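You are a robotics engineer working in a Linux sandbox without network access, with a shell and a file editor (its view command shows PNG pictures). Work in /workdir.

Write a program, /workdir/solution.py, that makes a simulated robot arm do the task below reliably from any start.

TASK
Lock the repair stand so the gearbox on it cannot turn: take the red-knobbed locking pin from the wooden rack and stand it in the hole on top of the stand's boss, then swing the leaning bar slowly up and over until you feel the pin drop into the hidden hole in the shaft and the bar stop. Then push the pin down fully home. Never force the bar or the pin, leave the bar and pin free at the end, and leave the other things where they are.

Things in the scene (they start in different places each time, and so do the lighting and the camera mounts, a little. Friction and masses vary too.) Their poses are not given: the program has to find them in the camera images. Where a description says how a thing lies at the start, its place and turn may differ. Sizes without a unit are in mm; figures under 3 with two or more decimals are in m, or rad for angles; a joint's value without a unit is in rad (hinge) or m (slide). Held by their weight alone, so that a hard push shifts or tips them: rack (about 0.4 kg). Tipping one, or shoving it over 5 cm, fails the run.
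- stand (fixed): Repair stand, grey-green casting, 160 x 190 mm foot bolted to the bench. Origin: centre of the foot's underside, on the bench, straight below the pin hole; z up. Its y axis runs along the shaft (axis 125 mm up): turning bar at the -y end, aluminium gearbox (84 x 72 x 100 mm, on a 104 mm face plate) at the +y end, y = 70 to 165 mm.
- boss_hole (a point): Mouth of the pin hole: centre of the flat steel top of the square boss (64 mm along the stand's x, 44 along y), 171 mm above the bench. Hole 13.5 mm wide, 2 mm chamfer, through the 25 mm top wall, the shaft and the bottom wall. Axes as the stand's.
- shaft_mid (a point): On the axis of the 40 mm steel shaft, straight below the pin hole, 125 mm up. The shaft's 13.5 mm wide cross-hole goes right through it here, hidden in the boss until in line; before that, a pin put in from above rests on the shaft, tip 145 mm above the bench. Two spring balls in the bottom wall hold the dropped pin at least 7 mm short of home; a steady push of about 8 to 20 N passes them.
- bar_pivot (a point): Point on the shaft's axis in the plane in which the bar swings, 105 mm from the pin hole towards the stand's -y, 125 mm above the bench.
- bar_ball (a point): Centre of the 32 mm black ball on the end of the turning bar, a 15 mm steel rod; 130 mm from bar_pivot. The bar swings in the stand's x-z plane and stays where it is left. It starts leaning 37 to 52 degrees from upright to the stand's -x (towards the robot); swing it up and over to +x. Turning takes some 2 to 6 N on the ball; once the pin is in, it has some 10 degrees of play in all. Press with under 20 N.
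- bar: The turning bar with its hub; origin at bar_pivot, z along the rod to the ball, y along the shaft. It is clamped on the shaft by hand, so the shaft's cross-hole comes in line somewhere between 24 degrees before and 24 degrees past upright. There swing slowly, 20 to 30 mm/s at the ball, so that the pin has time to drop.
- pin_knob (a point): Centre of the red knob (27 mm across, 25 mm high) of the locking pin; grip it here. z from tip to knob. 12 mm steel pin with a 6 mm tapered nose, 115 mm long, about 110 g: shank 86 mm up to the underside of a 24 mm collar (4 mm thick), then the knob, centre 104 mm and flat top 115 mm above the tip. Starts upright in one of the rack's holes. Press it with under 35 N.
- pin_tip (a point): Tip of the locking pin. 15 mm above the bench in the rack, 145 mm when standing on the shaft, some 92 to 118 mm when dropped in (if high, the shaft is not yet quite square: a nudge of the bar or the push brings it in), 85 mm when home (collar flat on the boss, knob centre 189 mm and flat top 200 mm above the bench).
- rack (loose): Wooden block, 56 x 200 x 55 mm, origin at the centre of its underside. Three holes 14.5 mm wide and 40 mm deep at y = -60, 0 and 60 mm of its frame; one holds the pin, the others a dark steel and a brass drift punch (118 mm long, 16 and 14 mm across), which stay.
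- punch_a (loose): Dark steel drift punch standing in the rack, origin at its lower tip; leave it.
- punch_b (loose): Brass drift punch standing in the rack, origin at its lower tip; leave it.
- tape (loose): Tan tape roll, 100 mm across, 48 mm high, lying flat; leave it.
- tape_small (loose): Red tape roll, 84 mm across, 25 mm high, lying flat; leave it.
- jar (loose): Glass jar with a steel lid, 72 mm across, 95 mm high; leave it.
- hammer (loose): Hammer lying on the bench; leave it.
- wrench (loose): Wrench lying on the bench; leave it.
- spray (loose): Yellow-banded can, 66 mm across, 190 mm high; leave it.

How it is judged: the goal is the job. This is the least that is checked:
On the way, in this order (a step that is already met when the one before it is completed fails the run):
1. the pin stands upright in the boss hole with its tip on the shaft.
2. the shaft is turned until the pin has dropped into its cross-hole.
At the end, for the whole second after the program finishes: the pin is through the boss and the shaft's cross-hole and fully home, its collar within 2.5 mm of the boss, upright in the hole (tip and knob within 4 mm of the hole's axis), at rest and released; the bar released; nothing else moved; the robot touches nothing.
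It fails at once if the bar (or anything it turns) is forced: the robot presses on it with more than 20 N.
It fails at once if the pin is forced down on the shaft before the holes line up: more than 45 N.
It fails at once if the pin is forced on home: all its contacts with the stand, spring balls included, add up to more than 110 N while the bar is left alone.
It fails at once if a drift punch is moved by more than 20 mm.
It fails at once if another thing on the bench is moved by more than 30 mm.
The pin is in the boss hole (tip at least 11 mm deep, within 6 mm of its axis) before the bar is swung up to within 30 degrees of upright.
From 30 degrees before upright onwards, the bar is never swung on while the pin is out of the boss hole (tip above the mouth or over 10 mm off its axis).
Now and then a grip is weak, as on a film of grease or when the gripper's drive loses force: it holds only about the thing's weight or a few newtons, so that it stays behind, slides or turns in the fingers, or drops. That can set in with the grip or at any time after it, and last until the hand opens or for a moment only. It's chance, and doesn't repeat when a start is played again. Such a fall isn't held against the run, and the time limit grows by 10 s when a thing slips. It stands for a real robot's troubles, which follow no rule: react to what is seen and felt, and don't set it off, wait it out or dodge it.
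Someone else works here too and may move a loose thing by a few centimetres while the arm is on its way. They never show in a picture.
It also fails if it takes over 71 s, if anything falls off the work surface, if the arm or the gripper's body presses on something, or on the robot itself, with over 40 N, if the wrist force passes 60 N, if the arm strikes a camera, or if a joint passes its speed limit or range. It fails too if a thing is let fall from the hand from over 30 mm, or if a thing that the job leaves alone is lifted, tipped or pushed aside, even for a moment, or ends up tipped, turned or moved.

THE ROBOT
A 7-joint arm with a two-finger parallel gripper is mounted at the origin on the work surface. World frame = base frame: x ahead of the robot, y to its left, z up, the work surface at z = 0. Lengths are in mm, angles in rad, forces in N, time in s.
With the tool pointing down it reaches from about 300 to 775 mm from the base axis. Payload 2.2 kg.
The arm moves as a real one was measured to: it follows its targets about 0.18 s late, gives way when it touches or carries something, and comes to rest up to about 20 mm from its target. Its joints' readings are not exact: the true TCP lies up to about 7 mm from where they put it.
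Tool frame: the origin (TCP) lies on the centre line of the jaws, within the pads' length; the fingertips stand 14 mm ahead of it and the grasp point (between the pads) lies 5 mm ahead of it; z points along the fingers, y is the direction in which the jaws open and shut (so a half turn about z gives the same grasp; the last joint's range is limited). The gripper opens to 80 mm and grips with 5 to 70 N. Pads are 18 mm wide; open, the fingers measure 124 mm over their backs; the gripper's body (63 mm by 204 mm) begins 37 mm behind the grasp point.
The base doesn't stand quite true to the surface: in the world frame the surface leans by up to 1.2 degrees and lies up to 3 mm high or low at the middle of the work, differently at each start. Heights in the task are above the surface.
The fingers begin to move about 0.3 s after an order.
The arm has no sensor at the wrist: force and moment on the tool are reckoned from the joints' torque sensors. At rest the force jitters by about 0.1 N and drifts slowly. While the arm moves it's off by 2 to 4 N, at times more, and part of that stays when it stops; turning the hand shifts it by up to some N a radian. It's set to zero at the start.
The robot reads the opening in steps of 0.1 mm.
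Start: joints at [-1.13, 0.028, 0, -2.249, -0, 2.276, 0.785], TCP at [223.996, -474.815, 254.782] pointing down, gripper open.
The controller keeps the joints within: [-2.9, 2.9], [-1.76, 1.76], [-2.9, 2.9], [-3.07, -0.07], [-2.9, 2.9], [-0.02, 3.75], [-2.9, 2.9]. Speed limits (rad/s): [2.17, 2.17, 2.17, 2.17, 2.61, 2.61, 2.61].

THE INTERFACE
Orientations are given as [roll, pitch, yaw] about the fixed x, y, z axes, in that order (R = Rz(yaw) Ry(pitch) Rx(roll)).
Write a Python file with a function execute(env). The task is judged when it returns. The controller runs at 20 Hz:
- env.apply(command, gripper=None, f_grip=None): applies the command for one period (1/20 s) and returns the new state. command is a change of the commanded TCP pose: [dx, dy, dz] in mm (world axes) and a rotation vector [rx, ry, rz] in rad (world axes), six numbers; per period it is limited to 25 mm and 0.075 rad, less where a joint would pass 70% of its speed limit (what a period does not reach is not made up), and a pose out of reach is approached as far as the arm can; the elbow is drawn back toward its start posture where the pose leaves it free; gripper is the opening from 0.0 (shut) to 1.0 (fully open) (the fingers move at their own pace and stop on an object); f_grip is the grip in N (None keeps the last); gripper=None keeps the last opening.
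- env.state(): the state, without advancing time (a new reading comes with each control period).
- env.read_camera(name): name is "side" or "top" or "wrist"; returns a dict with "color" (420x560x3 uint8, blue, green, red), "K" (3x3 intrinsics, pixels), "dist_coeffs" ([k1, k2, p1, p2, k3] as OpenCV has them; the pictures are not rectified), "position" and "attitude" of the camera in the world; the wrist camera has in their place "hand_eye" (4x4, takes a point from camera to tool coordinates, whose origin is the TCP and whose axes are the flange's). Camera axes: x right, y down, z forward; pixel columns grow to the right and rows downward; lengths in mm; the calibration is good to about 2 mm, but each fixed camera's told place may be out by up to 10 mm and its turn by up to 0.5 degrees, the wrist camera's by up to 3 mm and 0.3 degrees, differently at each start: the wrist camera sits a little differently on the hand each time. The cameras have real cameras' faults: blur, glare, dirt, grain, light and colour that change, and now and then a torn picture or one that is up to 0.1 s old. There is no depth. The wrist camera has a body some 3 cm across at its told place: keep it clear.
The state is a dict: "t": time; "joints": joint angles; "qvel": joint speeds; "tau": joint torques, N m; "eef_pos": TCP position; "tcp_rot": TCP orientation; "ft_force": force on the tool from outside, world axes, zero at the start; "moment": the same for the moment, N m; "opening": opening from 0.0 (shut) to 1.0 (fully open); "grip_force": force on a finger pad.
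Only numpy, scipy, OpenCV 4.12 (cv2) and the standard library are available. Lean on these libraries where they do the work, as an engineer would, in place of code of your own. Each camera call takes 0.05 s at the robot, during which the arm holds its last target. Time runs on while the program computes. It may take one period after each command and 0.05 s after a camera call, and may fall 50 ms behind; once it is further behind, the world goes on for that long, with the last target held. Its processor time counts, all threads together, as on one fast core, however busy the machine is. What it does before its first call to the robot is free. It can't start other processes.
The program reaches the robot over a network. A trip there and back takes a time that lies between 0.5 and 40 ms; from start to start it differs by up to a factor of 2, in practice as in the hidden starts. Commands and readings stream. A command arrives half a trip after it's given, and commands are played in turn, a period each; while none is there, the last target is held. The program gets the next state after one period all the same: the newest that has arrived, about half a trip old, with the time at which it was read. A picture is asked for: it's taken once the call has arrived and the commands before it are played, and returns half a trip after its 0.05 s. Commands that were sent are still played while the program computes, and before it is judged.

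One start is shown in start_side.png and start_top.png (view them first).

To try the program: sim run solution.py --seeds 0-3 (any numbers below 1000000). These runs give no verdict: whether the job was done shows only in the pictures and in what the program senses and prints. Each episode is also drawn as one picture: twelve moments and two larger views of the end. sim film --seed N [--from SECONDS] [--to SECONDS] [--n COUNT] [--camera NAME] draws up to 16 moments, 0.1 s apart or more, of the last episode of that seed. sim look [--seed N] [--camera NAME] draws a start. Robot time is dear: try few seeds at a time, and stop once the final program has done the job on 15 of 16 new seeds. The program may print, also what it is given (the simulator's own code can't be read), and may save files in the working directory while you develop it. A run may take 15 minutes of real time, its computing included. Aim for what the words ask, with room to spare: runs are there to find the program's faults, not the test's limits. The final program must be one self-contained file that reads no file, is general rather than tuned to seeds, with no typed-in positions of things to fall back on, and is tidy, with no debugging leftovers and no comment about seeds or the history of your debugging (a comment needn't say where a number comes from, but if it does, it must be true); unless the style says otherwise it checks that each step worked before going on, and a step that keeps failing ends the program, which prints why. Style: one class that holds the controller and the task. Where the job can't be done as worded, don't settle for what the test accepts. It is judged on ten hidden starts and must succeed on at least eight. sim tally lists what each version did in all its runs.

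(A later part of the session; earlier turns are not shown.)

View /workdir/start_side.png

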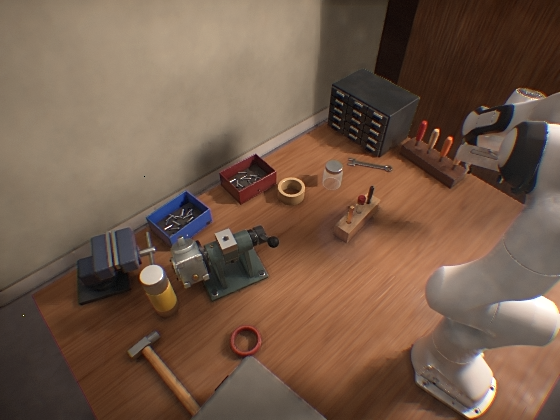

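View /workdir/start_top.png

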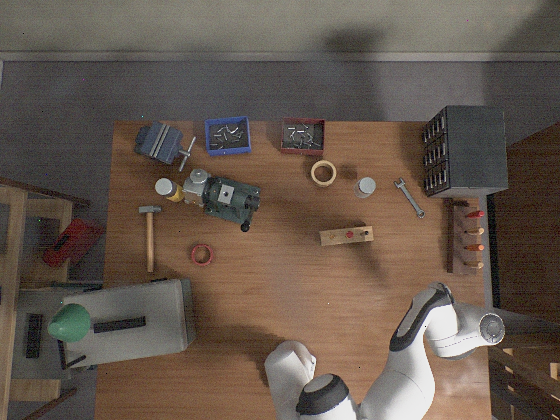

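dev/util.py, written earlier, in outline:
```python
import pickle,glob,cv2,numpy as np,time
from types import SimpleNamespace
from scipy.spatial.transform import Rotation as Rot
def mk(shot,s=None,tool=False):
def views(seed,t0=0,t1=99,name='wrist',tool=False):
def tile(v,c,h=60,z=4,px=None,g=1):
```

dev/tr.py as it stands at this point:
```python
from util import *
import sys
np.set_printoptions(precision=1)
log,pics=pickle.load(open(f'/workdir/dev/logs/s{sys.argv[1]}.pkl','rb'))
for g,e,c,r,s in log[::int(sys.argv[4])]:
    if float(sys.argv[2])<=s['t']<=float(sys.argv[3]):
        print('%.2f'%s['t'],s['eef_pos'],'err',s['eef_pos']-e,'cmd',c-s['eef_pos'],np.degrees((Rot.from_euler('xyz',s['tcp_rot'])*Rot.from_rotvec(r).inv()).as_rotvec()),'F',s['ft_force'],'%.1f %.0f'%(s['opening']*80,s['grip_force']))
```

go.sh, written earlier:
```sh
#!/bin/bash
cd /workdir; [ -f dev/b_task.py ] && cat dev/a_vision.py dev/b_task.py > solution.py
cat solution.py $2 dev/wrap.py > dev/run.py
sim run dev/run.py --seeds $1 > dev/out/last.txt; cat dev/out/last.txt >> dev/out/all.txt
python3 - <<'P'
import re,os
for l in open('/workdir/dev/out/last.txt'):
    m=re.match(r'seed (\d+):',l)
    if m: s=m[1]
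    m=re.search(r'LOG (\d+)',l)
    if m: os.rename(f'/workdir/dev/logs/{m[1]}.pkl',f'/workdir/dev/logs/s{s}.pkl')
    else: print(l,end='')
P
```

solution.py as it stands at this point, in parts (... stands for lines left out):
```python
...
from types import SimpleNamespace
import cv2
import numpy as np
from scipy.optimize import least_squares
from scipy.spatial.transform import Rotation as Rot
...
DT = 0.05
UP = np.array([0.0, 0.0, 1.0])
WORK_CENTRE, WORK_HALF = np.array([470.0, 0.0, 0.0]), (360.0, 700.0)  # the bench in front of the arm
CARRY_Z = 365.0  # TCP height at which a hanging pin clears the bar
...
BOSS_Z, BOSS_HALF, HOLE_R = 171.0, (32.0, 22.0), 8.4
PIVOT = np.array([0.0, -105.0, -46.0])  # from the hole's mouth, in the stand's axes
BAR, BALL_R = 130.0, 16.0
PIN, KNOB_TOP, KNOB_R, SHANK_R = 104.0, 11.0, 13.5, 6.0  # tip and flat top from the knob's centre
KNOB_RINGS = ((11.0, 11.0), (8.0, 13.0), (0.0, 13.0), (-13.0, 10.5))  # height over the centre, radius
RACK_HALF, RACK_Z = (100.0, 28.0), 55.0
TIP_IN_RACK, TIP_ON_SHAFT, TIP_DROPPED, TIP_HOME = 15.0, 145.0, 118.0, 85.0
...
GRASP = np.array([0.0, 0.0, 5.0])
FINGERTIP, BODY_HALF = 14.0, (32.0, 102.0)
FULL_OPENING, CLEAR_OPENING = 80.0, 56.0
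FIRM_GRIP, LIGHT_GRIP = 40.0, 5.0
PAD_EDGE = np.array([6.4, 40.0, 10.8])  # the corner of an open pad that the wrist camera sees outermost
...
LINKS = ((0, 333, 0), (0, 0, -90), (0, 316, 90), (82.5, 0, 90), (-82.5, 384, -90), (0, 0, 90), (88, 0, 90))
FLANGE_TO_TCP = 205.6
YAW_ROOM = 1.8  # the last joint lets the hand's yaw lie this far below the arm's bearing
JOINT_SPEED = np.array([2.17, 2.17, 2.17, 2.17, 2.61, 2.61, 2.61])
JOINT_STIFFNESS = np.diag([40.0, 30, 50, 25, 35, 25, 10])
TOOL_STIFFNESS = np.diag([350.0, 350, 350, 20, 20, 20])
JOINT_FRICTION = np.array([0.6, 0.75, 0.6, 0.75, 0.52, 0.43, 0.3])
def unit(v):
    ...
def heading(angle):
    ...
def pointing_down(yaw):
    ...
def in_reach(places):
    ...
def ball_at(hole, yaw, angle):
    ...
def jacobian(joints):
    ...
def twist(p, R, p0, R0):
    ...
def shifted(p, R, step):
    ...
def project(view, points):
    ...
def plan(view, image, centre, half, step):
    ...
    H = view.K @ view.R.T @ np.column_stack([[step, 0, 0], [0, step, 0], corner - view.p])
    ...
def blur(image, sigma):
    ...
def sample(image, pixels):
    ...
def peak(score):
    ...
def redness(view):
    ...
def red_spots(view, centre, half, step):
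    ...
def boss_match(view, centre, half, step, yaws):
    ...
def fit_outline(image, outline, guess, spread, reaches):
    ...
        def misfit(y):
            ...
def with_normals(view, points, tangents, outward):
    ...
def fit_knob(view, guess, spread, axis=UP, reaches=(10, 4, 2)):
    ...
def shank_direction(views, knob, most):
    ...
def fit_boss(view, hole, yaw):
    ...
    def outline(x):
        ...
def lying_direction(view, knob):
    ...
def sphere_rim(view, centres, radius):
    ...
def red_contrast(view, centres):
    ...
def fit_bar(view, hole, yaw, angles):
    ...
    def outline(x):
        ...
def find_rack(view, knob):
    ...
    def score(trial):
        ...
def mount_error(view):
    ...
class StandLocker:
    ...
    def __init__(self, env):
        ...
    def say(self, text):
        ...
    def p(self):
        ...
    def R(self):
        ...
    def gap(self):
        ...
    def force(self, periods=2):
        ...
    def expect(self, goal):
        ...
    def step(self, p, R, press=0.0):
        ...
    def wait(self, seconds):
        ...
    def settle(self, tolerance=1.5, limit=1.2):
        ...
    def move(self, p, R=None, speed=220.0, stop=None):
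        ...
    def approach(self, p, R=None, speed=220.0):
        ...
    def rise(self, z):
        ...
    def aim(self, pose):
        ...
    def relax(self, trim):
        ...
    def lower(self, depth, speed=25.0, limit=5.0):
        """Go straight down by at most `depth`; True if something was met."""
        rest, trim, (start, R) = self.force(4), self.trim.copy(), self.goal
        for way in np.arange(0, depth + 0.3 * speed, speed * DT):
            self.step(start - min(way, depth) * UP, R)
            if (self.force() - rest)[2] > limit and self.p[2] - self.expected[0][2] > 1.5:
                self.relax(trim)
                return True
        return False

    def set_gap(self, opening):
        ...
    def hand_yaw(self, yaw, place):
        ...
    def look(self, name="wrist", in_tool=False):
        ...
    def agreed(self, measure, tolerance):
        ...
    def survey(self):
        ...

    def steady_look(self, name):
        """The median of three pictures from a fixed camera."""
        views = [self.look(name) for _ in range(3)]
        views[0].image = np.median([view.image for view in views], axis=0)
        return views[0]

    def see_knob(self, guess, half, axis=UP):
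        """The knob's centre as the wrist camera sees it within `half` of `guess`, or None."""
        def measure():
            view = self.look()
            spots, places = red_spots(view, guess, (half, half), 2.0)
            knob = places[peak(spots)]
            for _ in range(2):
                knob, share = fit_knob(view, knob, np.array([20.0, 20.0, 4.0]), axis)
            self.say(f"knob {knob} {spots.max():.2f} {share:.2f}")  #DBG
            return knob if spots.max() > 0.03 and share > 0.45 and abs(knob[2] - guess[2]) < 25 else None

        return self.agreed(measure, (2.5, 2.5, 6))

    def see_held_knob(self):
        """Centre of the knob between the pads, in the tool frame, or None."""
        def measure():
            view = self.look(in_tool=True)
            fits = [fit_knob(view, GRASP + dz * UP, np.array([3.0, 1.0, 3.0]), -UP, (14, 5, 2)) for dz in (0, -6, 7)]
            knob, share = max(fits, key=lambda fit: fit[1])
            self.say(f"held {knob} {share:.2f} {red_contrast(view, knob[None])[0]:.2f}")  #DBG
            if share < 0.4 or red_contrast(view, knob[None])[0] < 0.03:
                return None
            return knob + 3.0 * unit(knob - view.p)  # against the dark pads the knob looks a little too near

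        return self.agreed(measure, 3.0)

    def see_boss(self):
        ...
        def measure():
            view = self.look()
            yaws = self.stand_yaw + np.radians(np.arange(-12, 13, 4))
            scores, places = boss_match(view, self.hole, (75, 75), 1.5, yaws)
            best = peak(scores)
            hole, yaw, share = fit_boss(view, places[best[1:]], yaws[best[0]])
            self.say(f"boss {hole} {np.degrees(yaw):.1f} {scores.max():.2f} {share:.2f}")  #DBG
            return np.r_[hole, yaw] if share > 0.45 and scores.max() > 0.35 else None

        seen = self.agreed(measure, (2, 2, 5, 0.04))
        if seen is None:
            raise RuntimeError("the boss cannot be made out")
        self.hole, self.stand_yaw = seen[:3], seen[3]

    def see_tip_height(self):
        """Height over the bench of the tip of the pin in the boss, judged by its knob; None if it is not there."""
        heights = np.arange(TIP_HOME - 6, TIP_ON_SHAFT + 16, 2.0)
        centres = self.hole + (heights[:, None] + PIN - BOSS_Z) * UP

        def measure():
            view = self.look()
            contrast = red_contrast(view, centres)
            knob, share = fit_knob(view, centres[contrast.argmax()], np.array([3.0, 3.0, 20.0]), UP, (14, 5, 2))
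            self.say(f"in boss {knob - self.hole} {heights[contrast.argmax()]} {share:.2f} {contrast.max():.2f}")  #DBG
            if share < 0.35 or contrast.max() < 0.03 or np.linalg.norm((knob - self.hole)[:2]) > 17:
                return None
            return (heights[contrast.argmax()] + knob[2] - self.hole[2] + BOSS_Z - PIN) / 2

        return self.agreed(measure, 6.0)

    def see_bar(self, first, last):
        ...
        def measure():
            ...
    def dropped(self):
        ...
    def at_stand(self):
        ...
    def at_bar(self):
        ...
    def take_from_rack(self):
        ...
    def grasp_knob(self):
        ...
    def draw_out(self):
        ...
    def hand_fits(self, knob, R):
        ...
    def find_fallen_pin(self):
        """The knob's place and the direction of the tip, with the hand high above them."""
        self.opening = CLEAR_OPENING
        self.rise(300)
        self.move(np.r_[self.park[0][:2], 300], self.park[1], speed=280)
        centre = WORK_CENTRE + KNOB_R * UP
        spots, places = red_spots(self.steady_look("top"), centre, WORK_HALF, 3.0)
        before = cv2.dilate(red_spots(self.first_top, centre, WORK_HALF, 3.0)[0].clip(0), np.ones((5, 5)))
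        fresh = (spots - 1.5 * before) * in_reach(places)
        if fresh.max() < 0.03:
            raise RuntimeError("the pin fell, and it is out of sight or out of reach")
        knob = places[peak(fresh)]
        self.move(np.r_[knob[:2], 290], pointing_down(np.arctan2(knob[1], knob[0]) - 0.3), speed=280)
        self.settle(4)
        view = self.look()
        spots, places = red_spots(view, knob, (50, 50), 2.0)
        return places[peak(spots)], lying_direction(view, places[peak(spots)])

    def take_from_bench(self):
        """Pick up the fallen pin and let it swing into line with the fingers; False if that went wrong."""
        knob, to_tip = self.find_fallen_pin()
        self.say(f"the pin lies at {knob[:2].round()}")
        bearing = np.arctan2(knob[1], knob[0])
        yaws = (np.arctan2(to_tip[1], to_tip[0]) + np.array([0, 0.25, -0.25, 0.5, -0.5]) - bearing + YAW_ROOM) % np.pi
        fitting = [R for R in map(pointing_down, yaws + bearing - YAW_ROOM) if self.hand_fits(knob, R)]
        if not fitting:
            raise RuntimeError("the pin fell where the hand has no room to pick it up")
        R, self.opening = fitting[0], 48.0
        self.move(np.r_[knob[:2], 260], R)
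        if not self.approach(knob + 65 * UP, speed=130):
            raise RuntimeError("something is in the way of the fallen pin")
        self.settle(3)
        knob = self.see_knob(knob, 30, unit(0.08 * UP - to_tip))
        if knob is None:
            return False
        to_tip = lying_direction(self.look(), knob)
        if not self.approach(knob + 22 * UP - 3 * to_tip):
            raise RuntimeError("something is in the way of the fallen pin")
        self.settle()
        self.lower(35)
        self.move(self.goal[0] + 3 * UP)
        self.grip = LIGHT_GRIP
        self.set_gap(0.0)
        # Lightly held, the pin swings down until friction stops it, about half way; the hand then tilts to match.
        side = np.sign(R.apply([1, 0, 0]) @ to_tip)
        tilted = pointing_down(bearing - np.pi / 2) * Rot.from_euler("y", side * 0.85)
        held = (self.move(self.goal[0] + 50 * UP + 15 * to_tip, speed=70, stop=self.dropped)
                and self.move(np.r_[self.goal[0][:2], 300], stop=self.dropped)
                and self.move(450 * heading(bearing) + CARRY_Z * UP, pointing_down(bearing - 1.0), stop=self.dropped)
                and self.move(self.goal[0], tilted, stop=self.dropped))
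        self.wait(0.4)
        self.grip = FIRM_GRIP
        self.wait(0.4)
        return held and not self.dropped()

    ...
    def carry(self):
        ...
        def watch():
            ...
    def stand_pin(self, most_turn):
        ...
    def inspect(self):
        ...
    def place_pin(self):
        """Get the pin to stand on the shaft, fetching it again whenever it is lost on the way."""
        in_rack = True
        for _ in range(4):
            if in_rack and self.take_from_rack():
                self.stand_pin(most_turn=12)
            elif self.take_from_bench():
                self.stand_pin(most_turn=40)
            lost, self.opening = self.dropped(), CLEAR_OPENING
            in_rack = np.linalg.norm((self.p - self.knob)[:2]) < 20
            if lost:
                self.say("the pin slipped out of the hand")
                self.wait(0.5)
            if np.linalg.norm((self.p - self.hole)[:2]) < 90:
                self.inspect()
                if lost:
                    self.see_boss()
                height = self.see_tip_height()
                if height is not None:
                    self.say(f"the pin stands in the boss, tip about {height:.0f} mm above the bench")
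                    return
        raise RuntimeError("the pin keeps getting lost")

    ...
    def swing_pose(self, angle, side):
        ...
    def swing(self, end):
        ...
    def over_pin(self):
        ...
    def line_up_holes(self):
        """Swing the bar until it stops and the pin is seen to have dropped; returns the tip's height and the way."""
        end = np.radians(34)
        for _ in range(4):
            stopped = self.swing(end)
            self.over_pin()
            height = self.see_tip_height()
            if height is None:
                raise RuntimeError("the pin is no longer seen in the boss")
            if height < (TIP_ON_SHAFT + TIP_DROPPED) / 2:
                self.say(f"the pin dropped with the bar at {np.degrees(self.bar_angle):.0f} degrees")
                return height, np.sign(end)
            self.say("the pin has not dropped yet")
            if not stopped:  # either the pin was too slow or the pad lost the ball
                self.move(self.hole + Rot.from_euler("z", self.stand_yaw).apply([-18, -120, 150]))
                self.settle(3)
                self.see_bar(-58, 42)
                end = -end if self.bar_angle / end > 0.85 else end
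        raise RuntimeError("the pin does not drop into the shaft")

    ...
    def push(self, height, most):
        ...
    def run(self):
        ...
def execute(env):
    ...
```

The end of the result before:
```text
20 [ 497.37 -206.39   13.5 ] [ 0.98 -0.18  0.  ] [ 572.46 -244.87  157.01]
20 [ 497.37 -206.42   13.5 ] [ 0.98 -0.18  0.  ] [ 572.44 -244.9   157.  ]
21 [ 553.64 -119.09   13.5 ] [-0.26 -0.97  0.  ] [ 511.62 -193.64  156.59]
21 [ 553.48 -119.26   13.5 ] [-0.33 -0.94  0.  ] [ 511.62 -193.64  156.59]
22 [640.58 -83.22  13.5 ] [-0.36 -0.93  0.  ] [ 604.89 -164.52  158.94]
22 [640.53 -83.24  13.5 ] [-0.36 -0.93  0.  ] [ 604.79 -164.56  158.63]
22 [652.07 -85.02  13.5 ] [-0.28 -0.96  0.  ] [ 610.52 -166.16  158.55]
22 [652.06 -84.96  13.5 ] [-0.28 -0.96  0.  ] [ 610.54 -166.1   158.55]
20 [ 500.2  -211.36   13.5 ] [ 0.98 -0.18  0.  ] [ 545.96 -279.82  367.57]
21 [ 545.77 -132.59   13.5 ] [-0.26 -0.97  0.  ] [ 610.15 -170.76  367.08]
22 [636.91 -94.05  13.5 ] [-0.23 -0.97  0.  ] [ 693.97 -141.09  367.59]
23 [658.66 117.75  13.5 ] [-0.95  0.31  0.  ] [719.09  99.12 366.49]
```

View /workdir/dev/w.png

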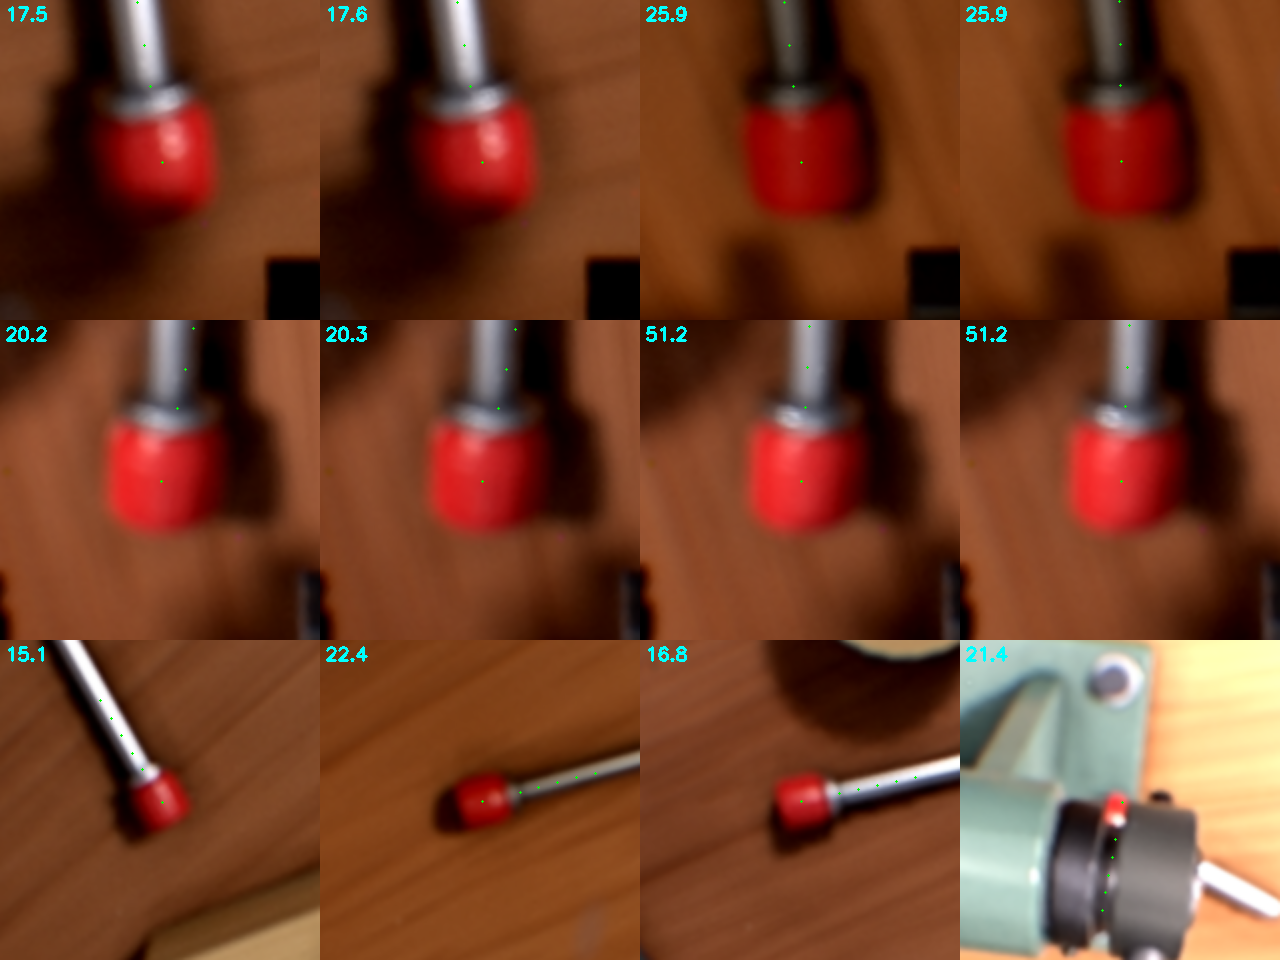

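```bash
cd /workdir/dev; python3 - <<'E'
from util import *
for s in (20,21,22):
    log,pics=pickle.load(open(f'logs/s{s}.pkl','rb'))
    P=np.array([l[4]['eef_pos'] for l in log]);t=np.array([l[4]['t'] for l in log]);i=P[:,2].argmin();print(s,t[i],P[i],pics[-1][3],np.array(pics[0][1]['hand_eye'])[:3,3])
E
python3 tr.py 21 26 33 3
```

```text
20 20.05 [ 487.96 -200.18   20.14] [ 0.  -0.5  0. ] [ 75.26  18.49 -78.07]
21 29.0833 [ 544.38 -129.51   20.9 ] [-1.5 -0.5  0. ] [ 75.26  18.49 -78.07]
22 40.0583 [ 636.76 -102.46   41.7 ] [ 0.5 -1.  -1. ] [ 75.26  18.49 -78.07]
26.13 [ 551.8 -129.1   78.6] err [ 1.8 -0.1  0.1] cmd [-2.9 -1.7 -6.1] [-0.  -0.1 -0.1] F [ 0.4 -0.2 -1.2] 48.0 0
26.28 [ 550.5 -129.2   75.7] err [ 1.6 -0.1  2.5] cmd [ -5.7  -2.3 -16.6] [ 0.  -0.  -0.2] F [ 0.5 -1.  -0.6] 48.0 0
26.43 [ 546.7 -129.1   65.1] err [0.2 0.3 3.7] cmd [ -2.5  -2.8 -11.4] [-0.  -0.1 -0.2] F [ 0.7 -2.1 -0.8] 48.0 0
26.58 [ 543.8 -129.    53.8] err [-1.3  0.5 -1.4] cmd [ 1.9 -3.4  0.8] [ 0.   0.1 -0.3] F [1.9 0.6 0.3] 48.0 0
26.73 [ 543.  -128.9   50.6] err [-2.   0.7 -3.8] cmd [ 3.9 -3.9  7.9] [ 0.   0.2 -0.3] F [ 1.7  0.5 -0. ] 48.0 0
26.88 [ 543.6 -129.    51. ] err [-1.4  0.5 -3.4] cmd [ 3.7 -3.9 10.2] [ 0.   0.1 -0.3] F [ 2.4  0.9 -0.1] 48.0 0
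27.03 [ 544.9 -129.3   52.2] err [-0.1  0.2 -2.2] cmd [ 1.7 -3.6 11.3] [-0.  -0.1 -0.3] F [ 1.1  0.2 -0.3] 48.0 0
27.18 [ 545.9 -129.6   54. ] err [ 0.9 -0.  -0.4] cmd [-0.4 -3.2 10.3] [-0.1 -0.3 -0.3] F [ 1.4 -0.7  0.6] 48.0 0
27.33 [ 546.4 -129.7   55.3] err [ 1.4 -0.2  0.9] cmd [-1.5 -3.   8.2] [-0.1 -0.3 -0.3] F [ 1.6 -0.8 -0.2] 48.0 0
27.48 [ 546.1 -129.6   55.3] err [ 1.1 -0.1  0.9] cmd [-1.5 -3.1  7.6] [-0.1 -0.3 -0.3] F [ 1.2 -1.6 -0. ] 48.0 0
27.63 [ 546.  -129.6   55.3] err [ 1.  -0.1  0.9] cmd [ 1.4 -3.8 -0.2] [-0.1 -0.2 -0.3] F [ 0.5 -1.7 -1.2] 48.0 0
27.78 [ 545.8 -129.6   54.8] err [ 0.8 -0.   2.1] cmd [ 3.4 -4.4 -5.8] [-0.1 -0.2 -0.3] F [ 1.2 -0.4 -0.8] 48.0 0
27.93 [ 544.1 -129.1   51.4] err [-0.9  0.4  2.2] cmd [ 5.8 -5.1 -7. ] [ 0.   0.2 -0.3] F [ 1.9 -1.1 -1.3] 48.0 0
28.08 [ 543.1 -128.9   46.5] err [-1.9  0.7  1.1] cmd [ 7.7 -5.7 -5.8] [ 0.1  0.3 -0.3] F [ 1.6 -0.7  0.3] 48.0 0
28.23 [ 543.6 -129.    42.1] err [-1.4  0.6  0.4] cmd [ 7.4 -5.8 -4.9] [ 0.1  0.2 -0.3] F [ 4.4 -1.   0.9] 48.0 0
28.38 [ 544.1 -129.2   38.3] err [-0.9  0.4  0.4] cmd [ 6.8 -5.7 -4.9] [ 0.   0.2 -0.2] F [ 2.3  0.2 -0.3] 48.0 0
28.53 [ 544.2 -129.3   34.9] err [-0.8  0.2  0.7] cmd [ 6.7 -5.5 -5.4] [ 0.   0.2 -0.2] F [ 0.2 -1.2  0.7] 48.0 0
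28.68 [ 544.2 -129.4   31.2] err [-0.8  0.2  0.8] cmd [ 6.9 -5.5 -5.7] [ 0.   0.1 -0.2] F [ 2.2 -2.4  1.3] 48.0 0
28.83 [ 544.2 -129.4   27.2] err [-0.8  0.2  0.6] cmd [ 7.  -5.5 -5.6] [ 0.   0.1 -0.1] F [ 1.7  0.3 -1.8] 48.0 0
28.98 [ 544.3 -129.4   23.3] err [-0.7  0.1  0.4] cmd [ 7.  -5.4 -4.1] [ 0.   0.1 -0.1] F [ 2.3 -0.6  0.1] 48.0 0
29.13 [ 544.6 -129.6   21. ] err [-0.3 -0.   1.2] cmd [ 6.7 -5.2 -2. ] [ 0.   0.1 -0.1] F [ 0.1 -1.1  1.3] 48.0 1
29.28 [ 544.6 -129.6   21. ] err [-0.3 -0.   1.6] cmd [ 5.4 -4.9  1. ] [ 0.   0.1 -0.1] F [-0.  -1.   2.4] 48.0 1
29.43 [ 544.6 -129.6   21. ] err [-0.3 -0.   0.7] cmd [ 4.6 -4.6  4. ] [ 0.   0.1 -0.1] F [ 0.4 -0.8  2.1] 48.0 1
29.58 [ 544.6 -129.6   21. ] err [-0.3 -0.  -1.1] cmd [ 4.8 -4.6  4.9] [ 0.   0.1 -0.1] F [ 0.5 -0.8  2.3] 48.0 1
29.73 [ 544.6 -129.6   21. ] err [-0.3 -0.  -1.3] cmd [ 4.4 -4.5  6.2] [ 0.   0.1 -0.1] F [-0.2 -0.6  2.4] 46.4 1
29.88 [ 544.6 -129.6   21. ] err [-0.3 -0.  -1.4] cmd [ 4.  -4.3  7.5] [ 0.   0.1 -0.1] F [ 1.6 -1.2  0.8] 33.2 1
30.03 [ 545.1 -129.7   21.3] err [ 0.1 -0.2 -1.1] cmd [ 2.8 -3.9  8.2] [ 0.   0.  -0.1] F [ 2.4  0.2 -0.6] 27.1 5
30.18 [ 545.1 -129.7   21.3] err [ 0.1 -0.2 -1.1] cmd [-1.4 -5.2 14.9] [ 0.   0.  -0.1] F [ 2.   0.3 -0.9] 27.1 5
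30.33 [ 546.  -130.9   23.5] err [ 1.3 -0.4 -2.4] cmd [-4.  -7.3 25.7] [-0.1 -0.2 -0. ] F [ 1.9  0.7 -1.5] 27.1 5
30.48 [ 547.7 -134.2   32.3] err [ 3.7 -0.5 -4.3] cmd [-8.2 -7.8 33.3] [-0.2 -0.3  0.1] F [ 2.7  0.3 -0.5] 27.0 5
30.63 [ 548.4 -139.    47.9] err [ 5.4 -1.1 -2.9] cmd [-11.4  -6.   30.6] [-0.2 -0.2  0.1] F [ 1.  -0.7 -1.2] 26.8 5
30.78 [ 546.9 -144.3   64.6] err [ 4.8 -2.7  0.7] cmd [-11.   -0.7  17.9] [-0.3 -0.2  0. ] F [ 2.5 -0.6 -1.1] 26.7 5
30.93 [ 544.  -146.7   74.2] err [ 2.4 -2.9  3. ] cmd [-7.8  3.1 16.4] [-0.3 -0.2 -0. ] F [ 4.3 -0.8 -1.7] 26.7 5
31.08 [ 542.2 -145.9   78.4] err [ 0.7 -1.8 -0.5] cmd [-5.3  2.6 37.9] [-0.1 -0.1 -0.1] F [ 2.  -0.   0.1] 26.7 5
31.23 [ 542.6 -145.7   93.2] err [ 1.1 -1.6 -7.6] cmd [-5.8  2.4 63.2] [-0.   0.2 -0.1] F [ 2.3  0.2 -3.5] 26.5 5
31.38 [ 543.4 -145.9  127.4] err [ 1.9 -1.8 -7. ] cmd [-7.5  3.1 72.4] [-0.   0.3 -0.1] F [ 2.5  0.7 -2.3] 26.5 5
31.53 [ 542.2 -145.4  174.4] err [ 0.7 -1.3 -0.5] cmd [-5.   2.4 65.3] [-0.1  0.1 -0.1] F [ 0.8  0.1 -1.1] 26.5 5
31.68 [ 539.8 -144.8  220.8] err [-1.7 -0.7  4.1] cmd [ 2.1  0.8 53.1] [-0.1  0.  -0.1] F [ 1.1  0.7 -1.7] 26.5 5
31.83 [ 540.7 -144.9  259.1] err [-0.8 -0.8  4.4] cmd [ 1.2  1.1 39.1] [-0.1 -0.  -0.1] F [ 1.5 -0.6  1.2] 26.5 5
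31.98 [ 541.6 -145.   285.5] err [ 0.1 -0.9  2.1] cmd [-0.4  1.6 22.8] [-0.1 -0.  -0.1] F [ 0.9 -0.1 -2.1] 26.5 5
32.13 [ 541.4 -144.8  298.8] err [-0.1 -0.7  1.1] cmd [-13.    5.8  12.8] [-0.1 -0.1 -2.7] F [ 2.9 -0.1  1.2] 26.5 5
32.28 [ 538.2 -143.3  302.5] err [ 1.9 -1.3 -0.5] cmd [-29.2  12.1  21. ] [-0.1  0.  -7.4] F [ 3.2 -0.8 -0.7] 26.5 5
32.43 [ 526.7 -138.8  308.9] err [ 6.8 -3.2 -4.5] cmd [-45.3  18.8  32.4] [  0.1   0.4 -10.9] F [ 1.8  2.6 -1.1] 26.5 5
32.58 [ 504.9 -130.5  325.4] err [ 8.4 -4.3 -2.9] cmd [-50.1  23.3  32.6] [  0.1   0.6 -11.8] F [ 3.8 -1.3 -1.7] 26.5 5
32.73 [ 477.8 -117.4  347.3] err [ 6.2 -1.3  3.4] cmd [-42.3  18.4  20. ] [ 0.   0.3 -9.8] F [ 1.9 -0.4 -0.5] 26.5 5
32.88 [ 453.2 -104.4  363.5] err [2.4 3.5 6.5] cmd [-24.7   4.8   5.4] [-0.1 -0.2 -5.1] F [1.4 1.5 0.7] 26.5 5
```

```bash
cd /workdir/dev; python3 - <<'E'
s=open('b_task.py').read()
def rep(a,b):
    global s
    assert s.count(a)==1,a
    s=s.replace(a,b)
rep('''    def see_knob(self, guess, half, axis=UP):
        """The knob's centre as the wrist camera sees it within `half` of `guess`, or None."""
''','''    def see_knob(self, guess, half):
        """Centre of the upright pin's knob as the wrist camera sees it within `half` of `guess`, or None."""
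''')
rep("np.array([20.0, 20.0, 4.0]), axis)","np.array([20.0, 20.0, 4.0]))")
rep('''    def see_held_knob(self):''','''    def see_lying_pin(self, guess, half):
        """Centre of the fallen pin's knob, at the height of `guess`, and the direction of its tip."""
        seen = self.agreed(lambda: np.array(lying_pin(self.look(), guess, half)), [[2.5], [0.15]])
        if seen is None:
            raise RuntimeError("the fallen pin cannot be made out")
        self.say(f"lying {seen[0]} {seen[1]}")  #DBG
        return seen

    def see_held_knob(self):''')
rep('''    def see_tip_height(self):
        """Height over the bench of the tip of the pin in the boss, judged by its knob; None if it is not there."""
        heights = np.arange(TIP_HOME - 6, TIP_ON_SHAFT + 16, 2.0)''','''    def see_tip_height(self, lowest):
        """Height over the bench of the tip of the pin in the boss, judged by its knob; None if it is not there."""
        heights = np.arange(lowest, TIP_ON_SHAFT + 16, 2.0)''')
rep("contrast.max() < 0.03 or np.linalg.norm((knob - self.hole)","contrast.max() < 0.08 or np.linalg.norm((knob - self.hole)")
rep('''                height = self.see_tip_height()
                if height is not None:''','''                height = self.see_tip_height(TIP_ON_SHAFT - 16)
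                if height is not None:''')
rep("height = self.see_tip_height()","height = self.see_tip_height(TIP_HOME - 6)")
rep('''        centre = WORK_CENTRE + KNOB_R * UP
''','''        centre = WORK_CENTRE + (self.knob[2] - TIP_IN_RACK - PIN + KNOB_R) * UP
''')
rep('''        view = self.look()
        spots, places = red_spots(view, knob, (50, 50), 2.0)
        return places[peak(spots)], lying_direction(view, places[peak(spots)])
''','''        return self.see_lying_pin(knob, 50)
''')
rep('''        knob = self.see_knob(knob, 30, unit(0.08 * UP - to_tip))
        if knob is None:
            return False
        to_tip = lying_direction(self.look(), knob)
        if not self.approach(knob + 22 * UP - 3 * to_tip):
            raise RuntimeError("something is in the way of the fallen pin")
        self.settle()
        self.lower(35)
        self.move(self.goal[0] + 3 * UP)
''','''        knob, to_tip = self.see_lying_pin(knob, 30)
        if not self.approach(knob + 22 * UP):
            raise RuntimeError("something is in the way of the fallen pin")
        self.settle(2)
        self.lower(38, 30)
        knob, to_tip = self.see_lying_pin(np.r_[knob[:2], self.p[2] - FINGERTIP + KNOB_R], 20)
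        self.move(knob + 3 * UP - 2 * to_tip, speed=30)
''')
rep("side * 0.85","side * 0.75")
rep("and let it swing into line with the fingers; False if that went wrong.","and let it swing into line with the fingers; False if it slipped again.")
open('b_task.py','w').write(s)
E
./go.sh 20-22 dev/exp2.py | grep -v "  knob \|drawn, pic\|printed\|boss \["
```

```text
seed 20: ran (16.19 s, 0.1 s of it while the program computed)
  peaks (forces smoothed over 0.04 s; joint_speed as a share of its limit): {'wrist_N': 2.38, 'joint_speed': 0.42}
      0.5 s  boss near [656.  18.], pin near [ 401. -183.]
      6.9 s  held [-3.1  0.5  5.9] 0.96 0.55
      7.0 s  held [-3.   0.5  5.7] 0.96 0.55
      9.5 s  FORCED DROP [ 409.8 -178.5  286.8]
     10.6 s  the pin slipped out of the hand
     14.9 s  lying [ 313.5 -166.4   19.8] [-0.9 -0.4  0. ]
     14.9 s  the pin lies at [ 314. -166.]
    stopped: the pin fell where the hand has no room to pick it up
seed 21: ran (62.51 s, 0.16 s of it while the program computed)
  peaks (forces smoothed over 0.04 s; joint_speed as a share of its limit): {'wrist_N': 27.91, 'joint_speed': 0.51}
      0.5 s  boss near [560. 252.], pin near [ 506. -429.]
      6.7 s  held [-1.   0.9  6. ] 0.92 0.56
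      6.7 s  held [-0.9  0.8  6. ] 0.90 0.56
     10.6 s  FORCED DROP [ 513.  -362.   366.9]
     11.6 s  the pin slipped out of the hand
     16.8 s  lying [ 555.7 -130.1   26.9] [-0.3 -1.   0. ]
     16.8 s  the pin lies at [ 556. -130.]
     20.3 s  lying [ 556.5 -122.5   26.9] [-0.3 -1.   0. ]
     23.6 s  lying [ 559.9 -117.4   20.3] [-0.4 -0.9  0. ]
     32.6 s  held [ 5.7 -0.3  6.3] 0.73 0.61
     32.7 s  held [ 5.8 -0.3  6.1] 0.71 0.60
     32.7 s  tip [  1.2   0.2 112.5] from 5
     36.3 s  met True depth 26.9 at [557.  243.9 260.4]
     36.4 s  held [ 6.5 -0.   5. ] 0.65 0.65
     36.4 s  held [ 6.7 -0.3  4.9] 0.58 0.65
     39.6 s  the pin stands in the boss, tip about 151 mm above the bench
     39.6 s  bar [-48.  -14.9] 0.82
     39.7 s  bar [-48.  -14.9] 0.82
     52.6 s  stop at 31.7 load 4.6 lag 4.6 [7.6 4. ] max [4.2 4.6]
     55.1 s  the pin dropped with the bar at 28 degrees
     59.5 s  pressed 23.8 travel 10.3 [557.1 237.8 217.4] height 85.5
     61.1 s  the pin is home
seed 22: stopped at 23.79 s: the arm or the gripper's body pressed on something with over 40 N (arm wrist1 on bar_c2) (23.79 s, 0.11 s of it while the program computed)
  peaks (forces smoothed over 0.04 s; joint_speed as a share of its limit): {'wrist_N': 3.91, 'joint_speed': 0.46}
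      0.5 s  boss near [641. 135.], pin near [ 575. -435.]
      6.2 s  held [-2.2 -1.   6.1] 0.88 0.45
      6.3 s  held [-2.5 -1.   6.5] 0.88 0.44
     10.0 s  FORCED DROP [ 598.  -338.4  366.6]
     11.1 s  the pin slipped out of the hand
     16.7 s  lying [635.7 -97.6  18. ] [-0.2 -1.   0. ]
     16.7 s  the pin lies at [636. -98.]
     20.3 s  lying [637.4 -89.1  18. ] [-0.4 -0.9  0. ]
     23.7 s  lying [ 632.9 -105.9   40.5] [-0.3 -0.9  0. ]
3 run
```

```bash
cd /workdir/dev; python3 tr.py 22 20 24 2; cd ..; sim film --seed 22 --from 19 --to 23.7 --n 4; sim film --seed 20 --from 13 --to 16 --n 2 --camera top
```

```text
20.01 [636.1 -98.2  83.8] err [ 0.4 -0.6  0.8] cmd [ 6.3 -0.7  2.9] [-0.  -0.1 -0.3] F [-2.5 -1.5  1.3] 48.0 0
20.11 [637.2 -98.2  84.7] err [ 1.5 -0.5  1.7] cmd [ 4.1 -0.6  1.2] [-0.  -0.2 -0.3] F [-3.2 -1.   0.7] 48.0 0
20.32 [637.1 -97.7  84.4] err [ 1.4 -0.   1.4] cmd [ 3.9 -1.1 -0.2] [-0.  -0.2 -0.2] F [-3.1 -0.   0.4] 48.0 0
20.42 [637.  -97.6  84. ] err [1.3 0.1 1. ] cmd [ 4.8  1.  -8.2] [ 0.  -0.2 -0.2] F [-2.   0.2  1.1] 48.0 0
20.52 [636.2 -97.   81.7] err [0.4 0.1 1.5] cmd [  6.2   3.9 -18.1] [ 0.   0.  -0.2] F [-0.   0.6  0.5] 48.0 0
20.62 [635.4 -95.8  75.7] err [-0.8 -0.3  3.9] cmd [  8.2   6.4 -25.2] [ 0.1  0.1 -0.1] F [0.9 1.6 1.4] 48.0 0
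20.72 [634.9 -95.3  67.3] err [-1.7 -2.1  7.2] cmd [  9.7   8.6 -26.9] [ 0.1  0.1 -0.1] F [-1.7  1.1  1.7] 48.0 0
20.82 [634.7 -93.   55.8] err [-2.4 -2.2  7. ] cmd [ 10.5   7.5 -18. ] [0.1 0.1 0.1] F [-1.  -1.  -1.4] 48.0 0
20.92 [636.  -89.2  46.4] err [-1.3  0.4  4.3] cmd [ 9.5  3.2 -7.9] [0.3 0.1 0.1] F [1.8 2.1 0.8] 48.0 0
21.02 [639.5 -87.3  46. ] err [2.1 1.9 5.5] cmd [ 4.6 -0.1 -8. ] [ 0.3 -0.2  0.2] F [-1.   1.1  0.7] 48.0 0
21.12 [640.3 -86.8  45.8] err [2.9 2.3 5.7] cmd [ 1.7 -1.6 -8.5] [ 0.3 -0.2  0.2] F [-1.3  0.   1.4] 48.0 0
21.22 [640.2 -86.8  45.8] err [2.9 2.3 5.8] cmd [ 0.3 -2.  -8.9] [ 0.3 -0.2  0.2] F [-0.9  0.2  1.7] 48.0 0
21.32 [640.2 -86.8  45.8] err [2.9 2.3 5.8] cmd [-1.1 -2.4 -9.3] [ 0.3 -0.2  0.1] F [-0.7  0.1  1.9] 48.0 0
21.42 [640.2 -86.8  45.8] err [2.9 2.3 5.8] cmd [-2.5 -2.9 -9.7] [ 0.3 -0.2  0.1] F [-1.   0.5  1.8] 48.0 0
21.52 [640.2 -86.8  45.8] err [2.9 2.3 5.8] cmd [ -3.9  -3.3 -10.1] [ 0.3 -0.2  0.1] F [-0.9  0.3  1.7] 48.0 0
21.62 [640.2 -86.8  45.8] err [2.9 2.3 5.7] cmd [ -4.9  -3.6 -10.5] [ 0.3 -0.2  0. ] F [-1.1  1.   1.9] 48.0 0
21.72 [640.2 -86.9  45.7] err [2.8 2.3 5.7] cmd [ -5.2  -3.8 -11. ] [ 0.3 -0.2 -0. ] F [-1.1  0.9  1.9] 48.0 0
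21.82 [640.2 -86.9  45.7] err [2.8 2.3 5.7] cmd [ -5.6  -4.1 -11.4] [ 0.3 -0.2 -0. ] F [-0.9  1.   1.9] 48.0 0
21.92 [640.2 -86.9  45.7] err [2.8 2.3 5.7] cmd [ -5.9  -4.3 -11.9] [ 0.3 -0.2 -0. ] F [-0.7  0.9  1.7] 48.0 0
22.02 [640.2 -86.9  45.7] err [2.8 2.3 5.7] cmd [ -6.2  -4.6 -12.3] [ 0.3 -0.2 -0. ] F [-0.8  0.9  1.8] 48.0 0
22.12 [640.2 -86.9  45.7] err [2.8 2.3 5.7] cmd [ -6.1  -4.9 -15.8] [ 0.3 -0.2 -0. ] F [-0.9  1.1  1.7] 48.0 0
22.22 [640.1 -86.9  45.6] err [2.7 2.2 6.4] cmd [ -6.1  -5.2 -19.2] [ 0.3 -0.2 -0.1] F [-0.9  1.   1.5] 48.0 0
22.32 [640.1 -86.9  45.5] err [2.7 2.3 8.9] cmd [ -5.8  -5.6 -23.5] [ 0.3 -0.2 -0.1] F [-1.   1.2  1.5] 48.0 0
22.42 [640.  -86.9  45.4] err [ 2.7  2.3 11.7] cmd [ -5.2  -6.  -28.2] [ 0.3 -0.2 -0.1] F [-0.7  1.2  1.3] 48.0 0
22.52 [640.  -86.9  45.3] err [ 2.6  2.3 14.6] cmd [ -4.1  -6.5 -33. ] [ 0.3 -0.2 -0.1] F [-1.1  1.4  1.6] 48.0 0
22.62 [639.9 -86.9  45.2] err [ 2.6  2.2 17.5] cmd [ -2.7  -7.  -37.8] [ 0.3 -0.1 -0.1] F [-1.1  1.2  1.9] 48.0 0
22.72 [639.9 -86.9  45.1] err [ 2.5  2.2 20.4] cmd [ -2.6  -7.4 -42.5] [ 0.3 -0.1 -0.1] F [-0.8  1.4  1.5] 48.0 0
22.82 [640.3 -87.1  44.9] err [ 2.9  2.  23.1] cmd [ -3.3  -7.5 -47. ] [ 0.3 -0.2 -0.1] F [-1.5  1.4  2.2] 48.0 0
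22.92 [641.  -87.5  44.5] err [ 3.7  1.6 25.8] cmd [ -4.7  -7.2 -51.4] [ 0.3 -0.2 -0.1] F [-1.8  0.7  1.7] 48.0 0
23.02 [641.9 -87.9  44.1] err [ 4.5  1.2 28.4] cmd [ -6.4  -6.8 -55.6] [ 0.3 -0.2 -0.2] F [-1.   0.7  0.3] 48.0 0
23.12 [642.9 -88.5  43.6] err [ 5.5  0.7 30.8] cmd [ -8.3  -6.2 -59.7] [ 0.3 -0.3 -0.2] F [-2.   0.5 -0.2] 48.0 0
23.22 [644.3 -89.2  42.8] err [ 6.9 -0.1 33.1] cmd [-10.7  -5.2 -63.4] [ 0.3 -0.4 -0.2] F [-1.9  0.7 -0.1] 48.0 0
23.32 [645.1 -89.6  42.4] err [ 7.7 -0.5 35.6] cmd [-12.7  -4.4 -66.5] [ 0.3 -0.4 -0.3] F [-2.3  1.7  1.8] 48.0 0
23.42 [645.9 -90.   41.7] err [ 8.5 -0.9 37.9] cmd [-15.2  -3.6 -67.4] [ 0.4 -0.5 -0.4] F [-2.9  1.3  0.7] 48.0 0
23.52 [646.4 -90.3  41.1] err [ 9.  -1.2 38.8] cmd [-17.8  -2.9 -68. ] [ 0.4 -0.5 -0.5] F [-2.6  1.4  0.9] 48.0 0
23.73 [646.4 -90.4  40.9] err [ 9.  -1.2 38.9] cmd [-20.   -2.5 -68.1] [ 0.4 -0.5 -0.6] F [-2.8  1.7  1. ] 48.0 0
picture: /workdir/pics/part_0_22.png
picture: /workdir/pics/part_1_20.png
```

View /workdir/pics/part_0_22.png

View /workdir/pics/part_1_20.png

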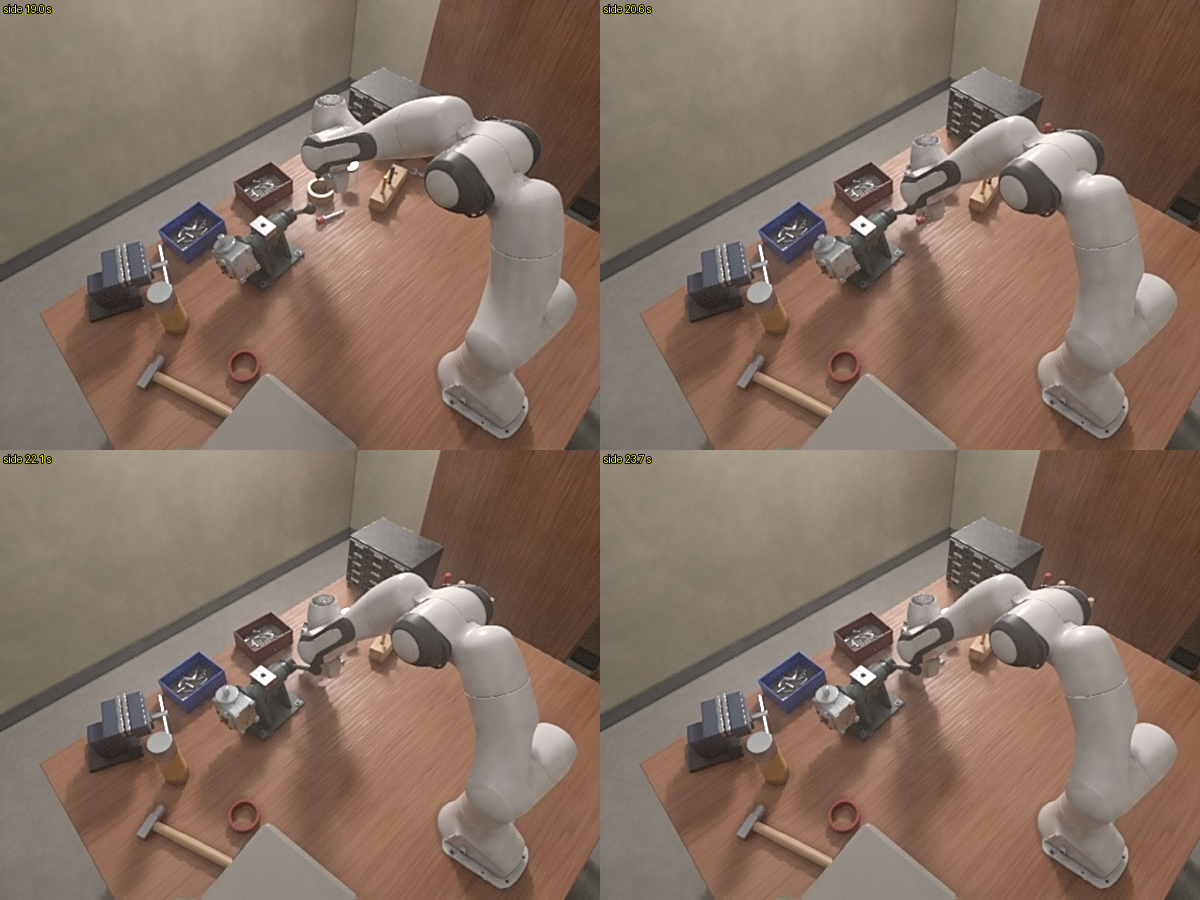

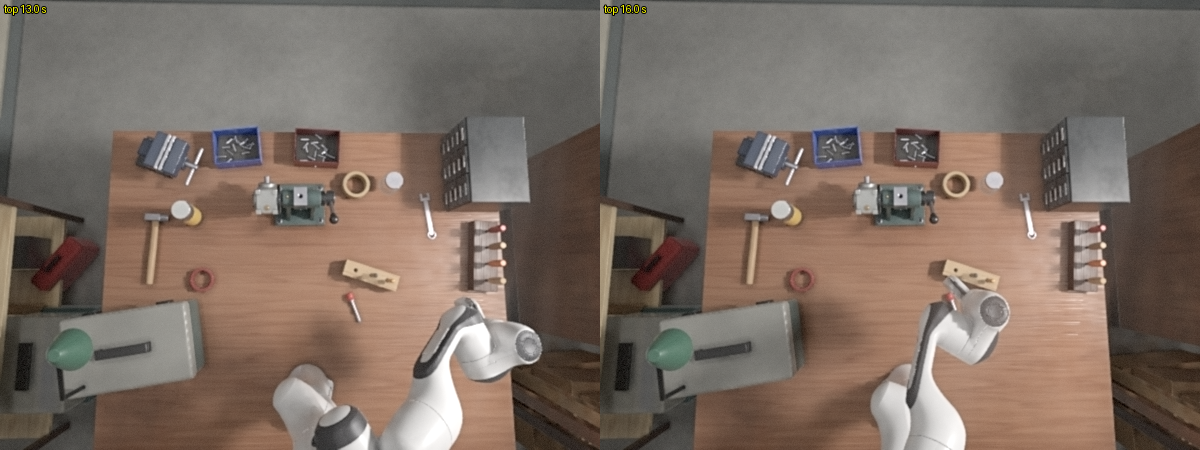

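```bash
cd /workdir/dev; python3 - <<'E'
s=open('b_task.py').read()
def rep(a,b):
    global s
    assert s.count(a)==1,a
    s=s.replace(a,b)
rep('''            if (self.force() - rest)[2] > limit and self.p[2] - self.expected[0][2] > 1.5:
''','''            lag = self.p[2] - self.expected[0][2]
            if ((self.force() - rest)[2] > limit and lag > 1.5) or lag > 10:  # a touch higher up the arm is not felt
''')
rep('''        self.lower(38, 30)
''','''        self.lower(38, 30)
        if self.p[2] > knob[2] + 15:
            self.rise(260)
            raise RuntimeError("the hand cannot get down to the fallen pin")
''')
rep("end = np.radians(34)","end = np.radians(36)")
open('b_task.py','w').write(s)
E
cat > exp3.py <<'E'

_swing=StandLocker.swing
def _sw(self,end):
    n=self.__dict__['ns']=self.__dict__.get('ns',0)+1
    return _swing(self,np.radians(-28) if n==1 and self.hole[1]>120 else end)
StandLocker.swing=_sw
_push=StandLocker.push
def _pu(self,h,most):
    return _push(self,h,5 if most==25 and self.hole[1]<=120 else most)
StandLocker.push=_pu
E
./go.sh 0,1,20,22 dev/exp3.py | grep -v "  knob \|drawn, pic\|printed\|boss \[\|  held"
```

```text
seed 0: ran (51.18 s, 0.11 s of it while the program computed)
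  peaks (forces smoothed over 0.04 s; joint_speed as a share of its limit): {'wrist_N': 31.07, 'joint_speed': 0.54}
      0.5 s  boss near [641.  54.], pin near [ 476. -306.]
     12.9 s  tip [ -0.9  -0.1 110.7] from 5
     16.6 s  met True depth 29.2 at [638.3  49.5 259.4]
     19.3 s  the pin stands in the boss, tip about 144 mm above the bench
     19.4 s  bar [-53.6 -17. ] 0.90
     19.4 s  bar [-53.9 -17. ] 0.90
     32.1 s  stop at 27.8 load 3.8 lag 4.1 [5.7 3.5] max [3.2 5.9]
     34.5 s  the pin dropped with the bar at 24 degrees
     37.2 s  pressed 6.4 travel 0.5 [638.1  49.2 229.9] height 97.2
     38.0 s  the pin is short of home; easing the bar back to the middle of its play
     41.4 s  stop at 18.9 load 0.0 lag 0.0 [3.7 1.3] max [3.7 3.4]
     48.3 s  pressed 27.4 travel 9.5 [639.5  49.  219.9] height 87.1
     49.9 s  the pin is home
seed 1: ran (32.29 s, 0.16 s of it while the program computed)
  peaks (forces smoothed over 0.04 s; joint_speed as a share of its limit): {'wrist_N': 6.27, 'joint_speed': 0.51}
      0.5 s  boss near [677. 201.], pin near [ 509. -387.]
     14.8 s  tip [  2.5   1.6 109. ] from 7
     18.6 s  met True depth 29.4 at [692.9 182.4 252. ]
     21.8 s  the pin stands in the boss, tip about 149 mm above the bench
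     21.8 s  bar [-42.8  14.6] 0.80
     21.9 s  bar [-43.   14.5] 0.85
     28.3 s  stop at -27.8 load 0.0 lag 0.0 [1.5 2.9] max [0.8 2.3]
    stopped: the pin is no longer seen in the boss
seed 20: ran (45.59 s, 0.15 s of it while the program computed)
  peaks (forces smoothed over 0.04 s; joint_speed as a share of its limit): {'wrist_N': 32.42, 'joint_speed': 0.52}
      0.5 s  boss near [656.  18.], pin near [ 401. -183.]
     12.8 s  tip [ -1.2  -1.7 111.5] from 5
     16.2 s  met True depth 26.6 at [658.9  19.7 261.9]
     18.6 s  the pin stands in the boss, tip about 146 mm above the bench
     18.6 s  bar [-44.7  -0.2] 0.85
     18.7 s  bar [-44.9  -0.1] 0.85
     26.6 s  stop at -11.3 load 3.6 lag 2.8 [5.5 4. ] max [4. 6.]
     28.9 s  the pin dropped with the bar at -15 degrees
     31.8 s  pressed 7.0 travel 0.6 [659.2  21.6 229.1] height 94.7
     32.7 s  the pin is short of home; easing the bar back to the middle of its play
     35.7 s  stop at -20.4 load 0.0 lag 0.0 [3.3 1.6] max [3.3 2.2]
     42.7 s  pressed 28.0 travel 9.6 [659.4  22.6 219.4] height 85.0
     44.2 s  the pin is home
seed 22: ran (52.27 s, 0.09 s of it while the program computed)
  peaks (forces smoothed over 0.04 s; joint_speed as a share of its limit): {'wrist_N': 27.77, 'joint_speed': 0.53}
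      0.5 s  boss near [641. 135.], pin near [ 575. -435.]
     13.7 s  tip [  1.4  -0.1 110.3] from 7
     16.6 s  met True depth 7.6 at [648.  133.5 276. ]
     16.8 s  the tip missed the hole
     19.8 s  met False depth 31.5 at [646.9 137.  252.1]
     22.4 s  the pin stands in the boss, tip about 143 mm above the bench
     22.5 s  bar [-44.2   4.1] 0.82
     22.5 s  bar [-44.3   4.1] 0.85
     29.6 s  stop at -27.8 load 0.0 lag 0.0 [3.5 3.3] max [0.4 3. ]
     32.1 s  the pin has not dropped yet
     33.5 s  bar [-34.8   7.1] 0.85
     33.5 s  bar [-34.8   7.1] 0.85
     42.1 s  stop at 30.5 load 4.3 lag 5.0 [6.  4.5] max [3.3 4.5]
     45.0 s  the pin dropped with the bar at 27 degrees
     49.4 s  pressed 25.0 travel 11.3 [646.2 134.6 214.9] height 83.6
     51.0 s  the pin is home
4 run
```

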